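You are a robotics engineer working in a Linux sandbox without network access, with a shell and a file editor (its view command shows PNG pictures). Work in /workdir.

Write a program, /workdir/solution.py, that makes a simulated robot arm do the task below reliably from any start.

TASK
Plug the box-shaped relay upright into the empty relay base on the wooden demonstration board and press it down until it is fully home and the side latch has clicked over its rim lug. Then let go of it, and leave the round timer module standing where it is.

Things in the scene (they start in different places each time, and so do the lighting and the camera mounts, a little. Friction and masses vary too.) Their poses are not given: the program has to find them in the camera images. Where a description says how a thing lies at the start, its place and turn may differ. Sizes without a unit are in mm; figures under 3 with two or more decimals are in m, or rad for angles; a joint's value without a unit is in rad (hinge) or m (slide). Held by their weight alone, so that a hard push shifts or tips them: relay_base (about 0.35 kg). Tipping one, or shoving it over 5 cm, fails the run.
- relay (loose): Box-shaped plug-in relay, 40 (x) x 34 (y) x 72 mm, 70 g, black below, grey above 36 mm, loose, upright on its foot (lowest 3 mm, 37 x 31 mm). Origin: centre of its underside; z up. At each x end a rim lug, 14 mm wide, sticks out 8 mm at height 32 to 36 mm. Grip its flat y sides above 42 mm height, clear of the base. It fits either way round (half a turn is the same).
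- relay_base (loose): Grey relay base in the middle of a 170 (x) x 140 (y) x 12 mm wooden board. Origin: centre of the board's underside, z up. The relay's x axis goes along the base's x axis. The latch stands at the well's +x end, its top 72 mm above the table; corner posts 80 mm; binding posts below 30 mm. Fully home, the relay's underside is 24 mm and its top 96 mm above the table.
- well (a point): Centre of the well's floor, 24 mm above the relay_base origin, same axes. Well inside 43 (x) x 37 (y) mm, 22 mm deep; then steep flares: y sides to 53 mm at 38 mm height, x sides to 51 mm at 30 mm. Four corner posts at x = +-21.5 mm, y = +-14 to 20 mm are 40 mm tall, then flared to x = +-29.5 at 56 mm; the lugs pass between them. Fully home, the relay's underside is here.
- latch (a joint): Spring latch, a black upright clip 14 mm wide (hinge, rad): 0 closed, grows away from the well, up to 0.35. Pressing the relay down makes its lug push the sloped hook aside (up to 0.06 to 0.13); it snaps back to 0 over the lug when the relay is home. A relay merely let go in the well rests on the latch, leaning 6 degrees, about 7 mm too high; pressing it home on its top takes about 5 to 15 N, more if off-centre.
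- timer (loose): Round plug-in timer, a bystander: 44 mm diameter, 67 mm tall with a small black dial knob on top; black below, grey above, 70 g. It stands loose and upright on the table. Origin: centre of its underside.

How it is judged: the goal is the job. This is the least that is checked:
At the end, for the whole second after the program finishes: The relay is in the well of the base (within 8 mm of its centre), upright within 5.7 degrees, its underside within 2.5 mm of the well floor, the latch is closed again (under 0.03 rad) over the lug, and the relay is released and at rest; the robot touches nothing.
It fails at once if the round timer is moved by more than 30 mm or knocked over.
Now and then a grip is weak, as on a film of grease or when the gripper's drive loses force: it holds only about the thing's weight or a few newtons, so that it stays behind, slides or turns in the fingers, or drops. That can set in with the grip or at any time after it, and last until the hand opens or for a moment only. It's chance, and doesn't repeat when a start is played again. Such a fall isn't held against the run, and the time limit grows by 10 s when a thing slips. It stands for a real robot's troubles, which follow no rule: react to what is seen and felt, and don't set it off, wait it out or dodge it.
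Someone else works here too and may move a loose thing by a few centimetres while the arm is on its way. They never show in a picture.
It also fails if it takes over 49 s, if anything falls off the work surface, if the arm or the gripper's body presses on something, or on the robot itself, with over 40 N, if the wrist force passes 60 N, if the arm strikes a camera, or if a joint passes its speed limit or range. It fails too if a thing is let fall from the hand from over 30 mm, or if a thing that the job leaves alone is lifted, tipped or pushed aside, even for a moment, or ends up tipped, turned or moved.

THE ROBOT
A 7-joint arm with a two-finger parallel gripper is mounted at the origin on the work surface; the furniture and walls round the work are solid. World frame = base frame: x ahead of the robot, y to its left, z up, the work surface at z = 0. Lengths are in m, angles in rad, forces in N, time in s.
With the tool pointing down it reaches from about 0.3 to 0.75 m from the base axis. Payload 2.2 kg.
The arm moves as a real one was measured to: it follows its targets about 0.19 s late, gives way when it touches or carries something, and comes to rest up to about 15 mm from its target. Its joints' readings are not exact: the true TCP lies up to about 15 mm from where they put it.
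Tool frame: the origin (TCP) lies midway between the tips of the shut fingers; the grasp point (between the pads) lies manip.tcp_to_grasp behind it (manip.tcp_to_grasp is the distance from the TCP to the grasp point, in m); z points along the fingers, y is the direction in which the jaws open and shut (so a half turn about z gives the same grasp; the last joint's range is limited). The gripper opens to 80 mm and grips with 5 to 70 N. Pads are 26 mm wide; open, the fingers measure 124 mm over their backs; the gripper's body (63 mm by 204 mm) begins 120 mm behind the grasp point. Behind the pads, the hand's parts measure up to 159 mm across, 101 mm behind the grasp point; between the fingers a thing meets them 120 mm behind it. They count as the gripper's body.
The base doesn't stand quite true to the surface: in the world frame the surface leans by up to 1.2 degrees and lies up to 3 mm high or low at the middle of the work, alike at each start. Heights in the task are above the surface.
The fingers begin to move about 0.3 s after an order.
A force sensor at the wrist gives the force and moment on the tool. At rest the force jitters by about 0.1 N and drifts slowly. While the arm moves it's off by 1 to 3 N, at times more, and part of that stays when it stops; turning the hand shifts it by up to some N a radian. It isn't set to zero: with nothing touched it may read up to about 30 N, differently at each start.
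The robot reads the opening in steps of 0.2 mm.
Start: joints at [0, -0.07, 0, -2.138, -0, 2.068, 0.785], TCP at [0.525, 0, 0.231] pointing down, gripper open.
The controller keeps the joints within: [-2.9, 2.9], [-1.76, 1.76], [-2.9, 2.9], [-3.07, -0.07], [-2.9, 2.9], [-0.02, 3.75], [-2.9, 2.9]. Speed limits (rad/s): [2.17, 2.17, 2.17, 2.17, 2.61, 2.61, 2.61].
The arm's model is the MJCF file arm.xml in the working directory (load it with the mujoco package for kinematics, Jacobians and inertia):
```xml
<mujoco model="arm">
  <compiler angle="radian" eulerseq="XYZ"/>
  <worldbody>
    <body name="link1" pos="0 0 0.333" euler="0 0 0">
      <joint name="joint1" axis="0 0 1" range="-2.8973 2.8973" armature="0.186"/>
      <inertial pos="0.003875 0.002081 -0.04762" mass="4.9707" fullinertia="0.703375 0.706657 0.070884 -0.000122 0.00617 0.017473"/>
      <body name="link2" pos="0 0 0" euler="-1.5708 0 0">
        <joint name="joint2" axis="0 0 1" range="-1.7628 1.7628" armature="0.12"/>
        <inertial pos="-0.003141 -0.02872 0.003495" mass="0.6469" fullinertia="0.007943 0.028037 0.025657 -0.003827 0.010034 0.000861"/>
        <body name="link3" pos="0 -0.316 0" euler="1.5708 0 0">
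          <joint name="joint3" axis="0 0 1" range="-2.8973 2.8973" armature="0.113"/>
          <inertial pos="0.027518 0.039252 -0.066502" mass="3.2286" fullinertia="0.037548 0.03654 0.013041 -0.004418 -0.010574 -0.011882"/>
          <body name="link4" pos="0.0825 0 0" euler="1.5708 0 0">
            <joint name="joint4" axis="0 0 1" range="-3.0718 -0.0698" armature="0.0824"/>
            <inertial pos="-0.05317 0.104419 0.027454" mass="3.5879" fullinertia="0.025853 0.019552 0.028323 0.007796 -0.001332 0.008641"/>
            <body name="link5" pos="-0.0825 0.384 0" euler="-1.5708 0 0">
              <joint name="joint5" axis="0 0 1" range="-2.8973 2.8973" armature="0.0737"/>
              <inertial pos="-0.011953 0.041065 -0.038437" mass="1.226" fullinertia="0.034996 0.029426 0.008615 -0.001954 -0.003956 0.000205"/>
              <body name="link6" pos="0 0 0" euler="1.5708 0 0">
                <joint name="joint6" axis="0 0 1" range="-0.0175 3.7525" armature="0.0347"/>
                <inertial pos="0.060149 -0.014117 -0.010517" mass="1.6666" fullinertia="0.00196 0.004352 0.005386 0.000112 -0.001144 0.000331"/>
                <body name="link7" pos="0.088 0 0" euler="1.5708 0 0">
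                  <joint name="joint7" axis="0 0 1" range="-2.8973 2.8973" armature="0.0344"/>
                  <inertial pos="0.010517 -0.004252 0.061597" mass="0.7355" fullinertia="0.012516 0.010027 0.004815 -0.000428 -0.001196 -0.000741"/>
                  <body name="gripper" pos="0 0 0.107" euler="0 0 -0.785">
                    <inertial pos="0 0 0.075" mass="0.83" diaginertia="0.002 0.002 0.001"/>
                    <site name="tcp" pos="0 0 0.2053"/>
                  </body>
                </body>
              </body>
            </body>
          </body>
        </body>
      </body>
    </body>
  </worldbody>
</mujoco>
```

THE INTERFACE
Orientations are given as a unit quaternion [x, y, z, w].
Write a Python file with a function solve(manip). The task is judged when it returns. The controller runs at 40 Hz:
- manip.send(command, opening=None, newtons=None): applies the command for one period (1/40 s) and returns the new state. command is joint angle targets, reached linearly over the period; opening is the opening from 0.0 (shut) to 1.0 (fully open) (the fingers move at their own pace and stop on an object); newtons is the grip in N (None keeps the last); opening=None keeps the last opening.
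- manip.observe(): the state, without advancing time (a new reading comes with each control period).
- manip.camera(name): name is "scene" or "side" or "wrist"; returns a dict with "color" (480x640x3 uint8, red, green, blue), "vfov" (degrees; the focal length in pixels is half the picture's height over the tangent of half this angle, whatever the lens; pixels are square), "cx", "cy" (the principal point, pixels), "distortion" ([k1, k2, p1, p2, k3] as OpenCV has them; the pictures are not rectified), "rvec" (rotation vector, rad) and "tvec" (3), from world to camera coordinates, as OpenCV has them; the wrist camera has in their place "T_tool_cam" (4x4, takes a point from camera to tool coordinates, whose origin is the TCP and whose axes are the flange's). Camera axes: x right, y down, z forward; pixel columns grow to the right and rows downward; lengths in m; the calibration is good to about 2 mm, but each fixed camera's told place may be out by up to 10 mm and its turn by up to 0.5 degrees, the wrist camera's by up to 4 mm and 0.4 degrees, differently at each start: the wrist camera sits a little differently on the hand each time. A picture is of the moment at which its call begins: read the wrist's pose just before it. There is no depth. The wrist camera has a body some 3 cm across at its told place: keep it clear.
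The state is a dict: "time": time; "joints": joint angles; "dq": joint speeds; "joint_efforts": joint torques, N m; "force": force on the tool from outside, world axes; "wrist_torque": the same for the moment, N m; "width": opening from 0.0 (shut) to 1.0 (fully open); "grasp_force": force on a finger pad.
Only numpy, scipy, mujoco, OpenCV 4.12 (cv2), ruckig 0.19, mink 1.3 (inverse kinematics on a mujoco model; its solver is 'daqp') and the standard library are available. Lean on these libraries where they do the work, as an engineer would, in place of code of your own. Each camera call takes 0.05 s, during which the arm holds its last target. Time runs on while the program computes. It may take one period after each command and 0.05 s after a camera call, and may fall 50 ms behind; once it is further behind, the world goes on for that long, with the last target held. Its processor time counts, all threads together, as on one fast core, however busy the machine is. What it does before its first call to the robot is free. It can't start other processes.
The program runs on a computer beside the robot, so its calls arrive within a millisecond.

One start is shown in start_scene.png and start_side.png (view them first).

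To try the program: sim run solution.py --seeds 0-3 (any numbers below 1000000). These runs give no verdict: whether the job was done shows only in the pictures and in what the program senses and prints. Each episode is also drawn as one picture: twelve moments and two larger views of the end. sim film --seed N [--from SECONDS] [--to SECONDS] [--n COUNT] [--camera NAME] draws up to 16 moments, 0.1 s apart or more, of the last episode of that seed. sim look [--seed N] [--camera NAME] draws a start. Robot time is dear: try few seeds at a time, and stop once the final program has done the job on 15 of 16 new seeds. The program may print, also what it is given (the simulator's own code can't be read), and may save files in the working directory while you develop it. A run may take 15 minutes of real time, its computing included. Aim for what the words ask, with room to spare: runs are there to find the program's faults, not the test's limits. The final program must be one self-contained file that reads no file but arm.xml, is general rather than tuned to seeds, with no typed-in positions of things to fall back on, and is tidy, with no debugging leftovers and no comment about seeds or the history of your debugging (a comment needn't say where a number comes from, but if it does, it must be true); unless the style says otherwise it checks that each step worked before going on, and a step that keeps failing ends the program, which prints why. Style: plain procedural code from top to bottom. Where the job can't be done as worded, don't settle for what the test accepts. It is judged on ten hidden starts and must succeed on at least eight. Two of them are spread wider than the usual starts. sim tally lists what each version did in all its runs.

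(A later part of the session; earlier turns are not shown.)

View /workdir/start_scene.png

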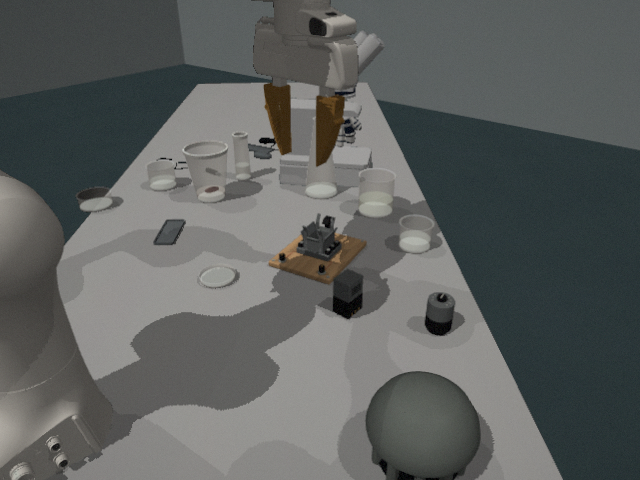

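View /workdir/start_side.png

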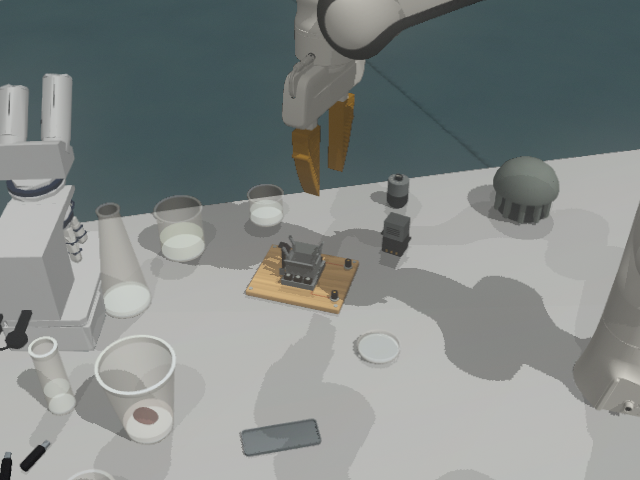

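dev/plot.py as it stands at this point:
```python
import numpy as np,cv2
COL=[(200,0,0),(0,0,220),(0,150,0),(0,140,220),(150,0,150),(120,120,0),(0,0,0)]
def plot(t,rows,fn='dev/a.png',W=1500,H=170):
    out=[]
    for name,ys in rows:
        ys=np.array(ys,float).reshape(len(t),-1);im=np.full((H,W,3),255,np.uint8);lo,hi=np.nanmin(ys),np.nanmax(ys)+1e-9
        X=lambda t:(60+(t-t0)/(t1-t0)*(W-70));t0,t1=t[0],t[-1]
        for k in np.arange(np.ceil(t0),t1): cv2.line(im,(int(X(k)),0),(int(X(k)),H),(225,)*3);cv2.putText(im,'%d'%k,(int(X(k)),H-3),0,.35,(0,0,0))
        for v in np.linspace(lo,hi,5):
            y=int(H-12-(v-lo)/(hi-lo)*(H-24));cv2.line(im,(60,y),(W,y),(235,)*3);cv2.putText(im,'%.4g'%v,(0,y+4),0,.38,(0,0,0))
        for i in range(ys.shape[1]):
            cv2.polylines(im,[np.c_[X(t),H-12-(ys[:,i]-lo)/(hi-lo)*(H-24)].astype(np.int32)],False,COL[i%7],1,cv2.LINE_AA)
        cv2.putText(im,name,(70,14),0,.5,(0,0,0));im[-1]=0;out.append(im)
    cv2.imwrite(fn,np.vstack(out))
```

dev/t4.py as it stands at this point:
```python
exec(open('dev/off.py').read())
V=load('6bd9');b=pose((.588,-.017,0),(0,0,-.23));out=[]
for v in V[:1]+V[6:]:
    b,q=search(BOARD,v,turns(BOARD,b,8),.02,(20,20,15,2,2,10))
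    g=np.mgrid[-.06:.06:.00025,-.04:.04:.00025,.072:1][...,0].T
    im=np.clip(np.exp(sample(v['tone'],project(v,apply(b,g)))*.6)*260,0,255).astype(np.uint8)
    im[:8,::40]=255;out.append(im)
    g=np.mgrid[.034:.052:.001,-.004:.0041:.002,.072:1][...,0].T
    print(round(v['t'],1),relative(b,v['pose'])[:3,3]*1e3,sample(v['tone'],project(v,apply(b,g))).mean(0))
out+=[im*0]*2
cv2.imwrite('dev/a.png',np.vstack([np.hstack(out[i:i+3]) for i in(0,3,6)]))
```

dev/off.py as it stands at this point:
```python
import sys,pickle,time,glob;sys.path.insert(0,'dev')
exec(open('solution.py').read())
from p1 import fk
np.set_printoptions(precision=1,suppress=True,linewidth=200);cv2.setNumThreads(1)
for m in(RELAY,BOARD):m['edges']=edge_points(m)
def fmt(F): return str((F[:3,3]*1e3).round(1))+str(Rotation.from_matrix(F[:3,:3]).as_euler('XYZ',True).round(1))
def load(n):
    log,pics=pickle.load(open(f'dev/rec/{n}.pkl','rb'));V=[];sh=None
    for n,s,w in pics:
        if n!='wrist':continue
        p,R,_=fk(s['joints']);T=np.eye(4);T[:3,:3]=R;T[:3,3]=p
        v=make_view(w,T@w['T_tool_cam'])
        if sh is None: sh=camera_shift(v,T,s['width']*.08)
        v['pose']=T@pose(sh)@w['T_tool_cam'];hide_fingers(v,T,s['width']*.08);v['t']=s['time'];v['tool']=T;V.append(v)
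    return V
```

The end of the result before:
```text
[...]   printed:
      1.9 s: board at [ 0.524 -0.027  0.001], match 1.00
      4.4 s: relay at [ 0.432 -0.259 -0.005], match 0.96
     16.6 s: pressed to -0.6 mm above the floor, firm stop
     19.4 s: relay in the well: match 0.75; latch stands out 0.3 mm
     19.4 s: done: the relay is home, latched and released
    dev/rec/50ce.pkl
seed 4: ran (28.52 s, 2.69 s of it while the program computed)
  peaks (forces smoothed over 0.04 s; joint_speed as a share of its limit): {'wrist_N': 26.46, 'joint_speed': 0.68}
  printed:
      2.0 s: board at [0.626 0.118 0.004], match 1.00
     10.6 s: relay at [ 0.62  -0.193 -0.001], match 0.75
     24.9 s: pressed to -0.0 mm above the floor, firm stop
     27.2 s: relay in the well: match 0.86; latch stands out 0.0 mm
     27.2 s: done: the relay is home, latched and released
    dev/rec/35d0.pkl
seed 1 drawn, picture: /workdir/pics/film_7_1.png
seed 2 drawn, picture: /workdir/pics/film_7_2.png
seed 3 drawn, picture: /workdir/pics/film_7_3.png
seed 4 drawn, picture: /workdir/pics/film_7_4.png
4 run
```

```bash
cd /workdir; cat > dev/t5.py <<'E'
exec(open('dev/off.py').read())
out=[]
def draw(v,m,F,txt=''):
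    im=cv2.cvtColor(np.clip(np.exp(v[m['channel']]*.6)*200,0,255).astype(np.uint8),8)
    c=project(v,apply(F,[0,0,.03]));s=4 if m is not BOARD else 1.3
    A=np.array([[s,0,240-s*c[0]],[0,s,240-s*c[1]]]);im=cv2.warpAffine(im,A,(480,480))
    for u in project(v,apply(F,outline(m,v,F)[0])):cv2.circle(im,tuple(np.round(A@np.r_[u,1]).astype(int)),1,(0,0,255),-1)
    cv2.putText(im,txt,(5,20),0,.6,(255,0,0));out.append(im)
def save():
    while len(out)%4:out.append(out[0]*0)
    cv2.imwrite('dev/a.png',np.vstack([np.hstack(out[i:i+4]) for i in range(0,len(out),4)]))
def fixed(n):
    log,pics=pickle.load(open(f'dev/rec/{n}.pkl','rb'))
    return [make_view(e,np.linalg.inv(pose(e['tvec'],e['rvec']))) for _,_,e in pics[:2]]
#---
for n in('93b0','bf77','35d0'):
    V=load(n);FV=fixed(n);sp=wooden_spot(FV);S=black_spots(FV);print(n,sp*1e3,(np.array(S)*1e3).tolist())
    v=V[0];b,q=search(BOARD,v,turns(BOARD,pose(sp),90),.08,BOARD_SPREAD);print(fmt(b),q,relative(v['tool'],v['pose'])[:3,3]*1e3,pickle.load(open(f'dev/rec/{n}.pkl','rb'))[1][2][2]['T_tool_cam'][:3,3]*1e3)
    if n=='93b0':draw(v,BOARD,b);continue
    for v in V[2:6]:
        g=on_surface(b,apply(v['tool'],[0,0,.18]));F,q=search(RELAY,v,turns(RELAY,g,90),.075,STANDING_SPREAD);print(fmt(g),fmt(F),q);draw(v,RELAY,F,'%.2f'%q)
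save()
E
python dev/t5.py; sed '/^#---/,$d' dev/t5.py | tail -n +2 >> dev/off.py
```

View /workdir/dev/a.png

```text
93b0 [612.5  97.9   0. ] [[576.0000000000001, -217.99999999999997, 10.0], [492.0, -69.99999999999996, 10.0], [632.0, 97.99999999999997, 10.0], [268.0, -318.0, 10.0], [544.0, 66.00000000000006, 10.0], [564.0, 158.00000000000003, 10.0], [204.00000000000003, -401.99999999999994, 10.0]]
[628.3  70.6   8. ][  0.2  -0.1 -11.6] 0.5196078431372549 [  83.3    3.9 -208.7] [  79.3   -1.1 -184.4]
bf77 [530.4 223.    0. ] [[388.0, -326.0, 10.0], [464.0, -89.99999999999997, 10.0], [224.0, -374.0, 10.0], [552.0, 229.99999999999997, 10.0], [484.0, 166.00000000000003, 10.0], [276.0, -354.0, 10.0], [660.0, 334.00000000000006, 10.0], [460.0, 258.0, 10.0]]
[546.3 220.7   6.5][ 0.6 -1.4 13.2] 1.0 [  79.9    1.6 -182.8] [  79.3   -1.1 -184.4]
[ 388.9 -326.9   -2.6][ 0.6 -1.4 13.2] [ 395.9 -344.4   -8.9][ 0.3 -1.3 60.8] 0.7067614924757782
[462.8 -90.2   1.5][ 0.6 -1.4 13.2] [474.4 -99.    3.1][ 0.6 -1.1 13.3] 0.4442307692307692
[ 225.7 -373.3   -7. ][ 0.6 -1.4 13.2] [ 243.3 -320.9   -8. ][ 0.7 -1.3  7.3] 0.2205050505050505
[483.9 166.7  16.5][ 0.6 -1.4 13.2] [549.5 200.7   7.5][ 0.8 -1.3 13.1] 0.4446360153256705
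35d0 [608.7 132.8   0. ] [[608.0, -170.00000000000003, 10.0], [468.0, -142.00000000000003, 10.0], [216.0, -370.0, 10.0], [216.0, -426.0, 10.0], [264.0, -341.99999999999994, 10.0]]
[626.3 118.3   3.9][  0.3  -1.2 -11.6] 1.0 [  77.3   -1.  -185.1] [  79.3   -1.1 -184.4]
[ 609.  -171.     2.1][  0.3  -1.2 -11.6] [ 620.  -192.5   -1.2][-0.  -1.5 58.7] 0.7540983606557377
[ 467.5 -140.4   -0.8][  0.3  -1.2 -11.6] [ 482.1 -163.    -1.3][ 0.1 -1.  -3. ] 0.46078184110971
[ 217.2 -370.1   -7.3][  0.3  -1.2 -11.6] [ 254.2 -316.7  -12.2][ 0.4 -1.2  0.9] 0.16331417624521072
[ 216.  -426.    -7.6][  0.3  -1.2 -11.6] [ 242.8 -451.   -10.8][ -0.1  -1.5 -15. ] 0.22342289719626168
```

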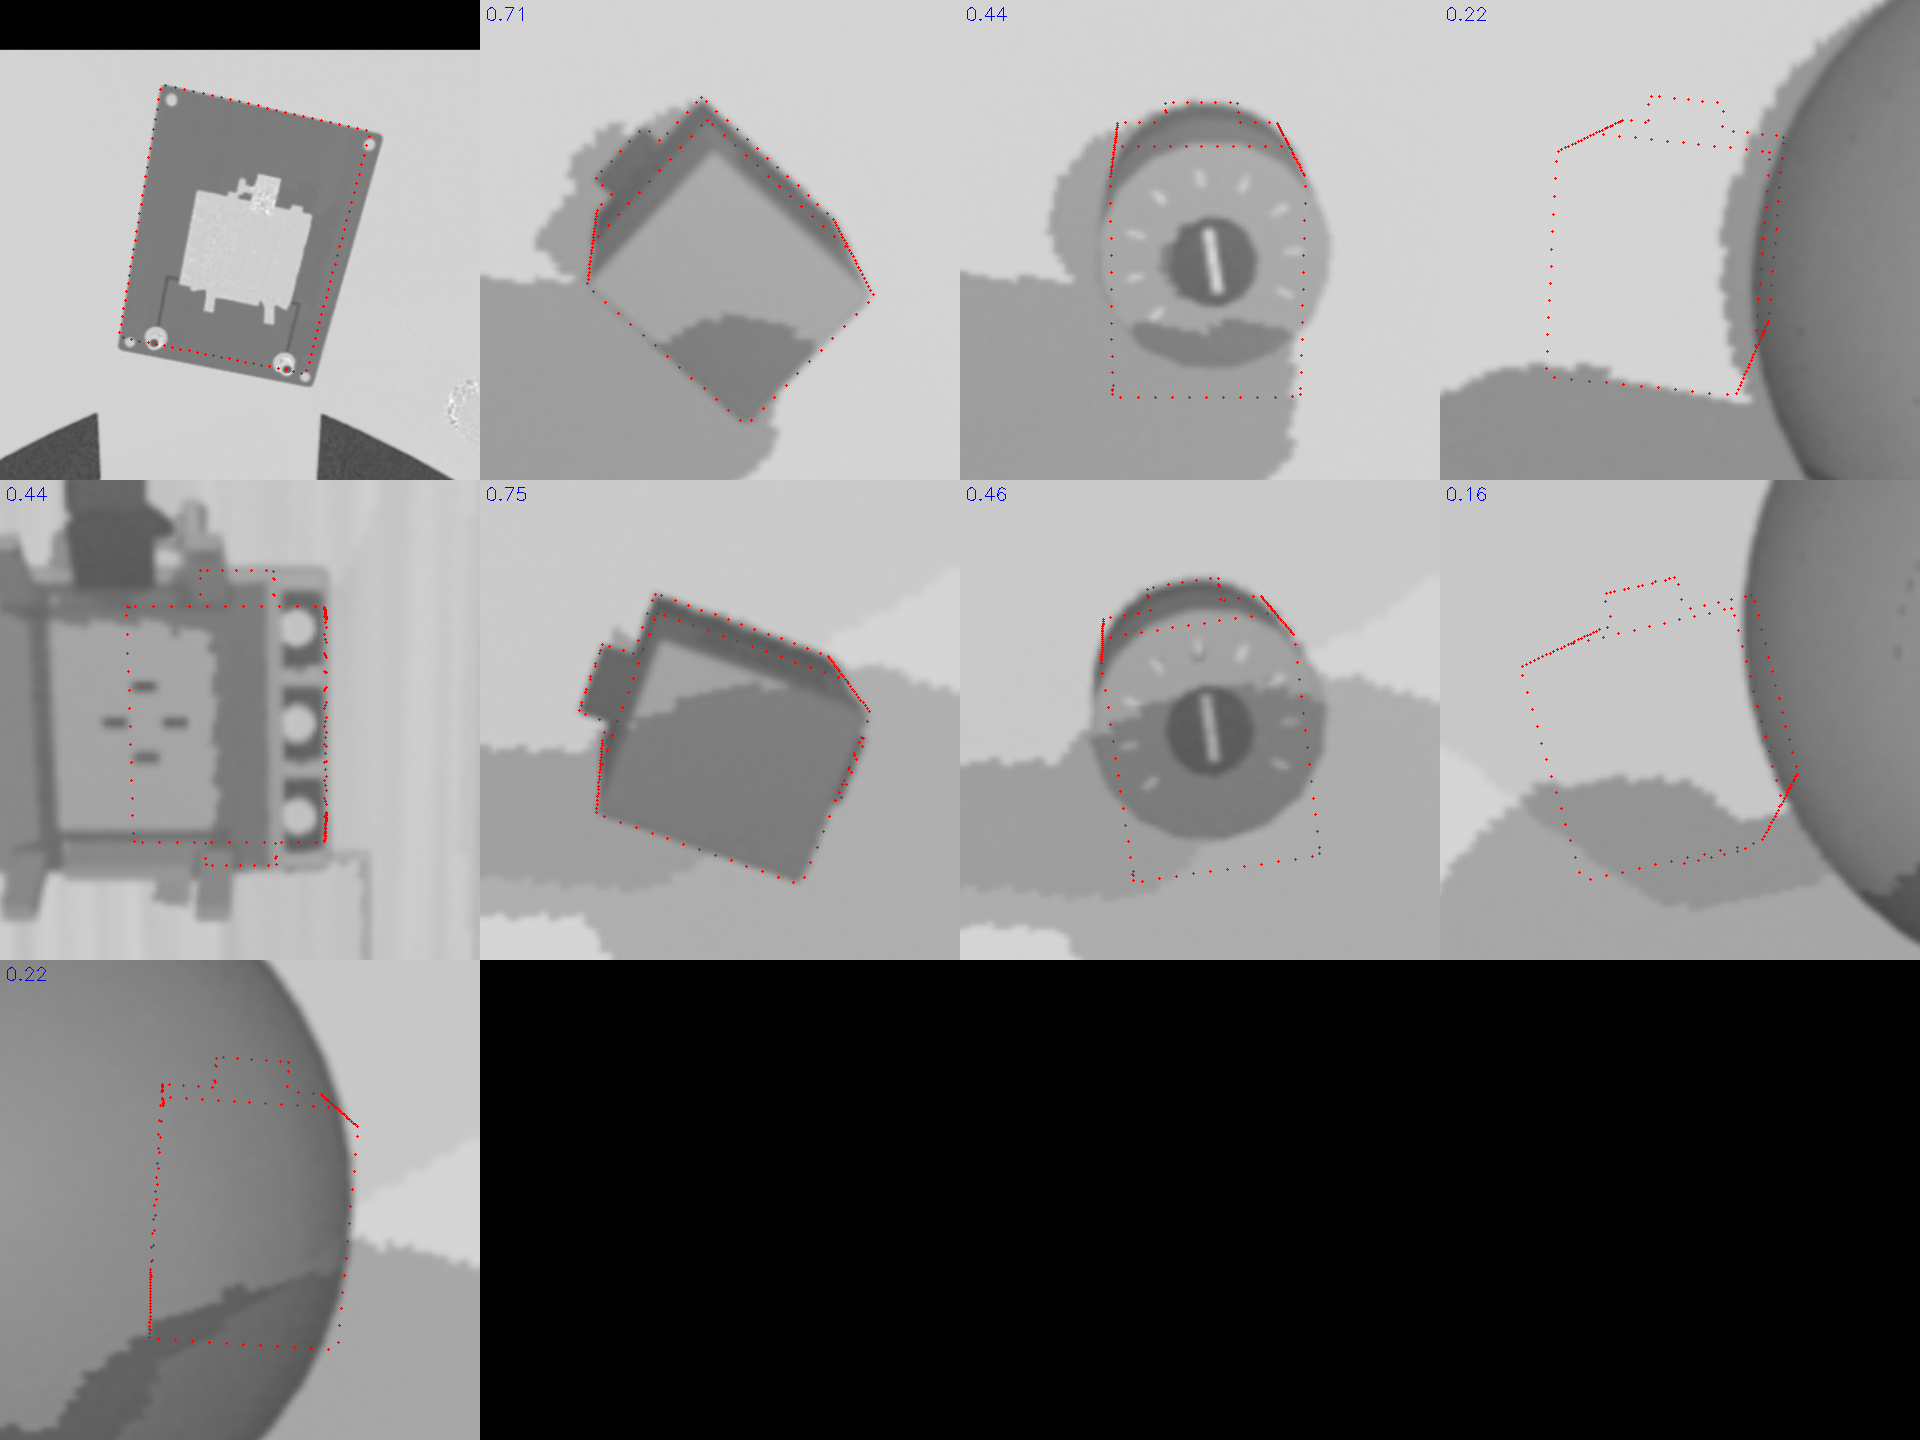

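```bash
cd /workdir; cat > dev/t6.py <<'E'
exec(open('dev/off.py').read())
from plot import plot
log,pics=pickle.load(open('dev/rec/50ce.pkl','rb'))
g=lambda k:np.array([l[1][k] for l in log]);c=np.array([l[0] for l in log]);P=np.array([fk(q)[0] for q in g('joints')])*1e3
plot(g('time'),[('dq',g('dq')),('j7',np.c_[c[:,6],g('joints')[:,6]]),('z',P[:,2]),('F',g('force')-g('force')[0])],'dev/b.png',H=220)
w=pickle.load(open('dev/rec/93b0.pkl','rb'))[1][2][2];v=load('93b0')[0]
cv2.imwrite('dev/a.png',cv2.resize(np.vstack([w['color'][240:360,180:480,::-1],cv2.cvtColor((v['pallor'][240:360,180:480]*80+200).clip(0,255).astype(np.uint8),8)]),None,fx=4,fy=4,interpolation=0))
E
python dev/t6.py
```

View /workdir/dev/a.png

View /workdir/dev/b.png

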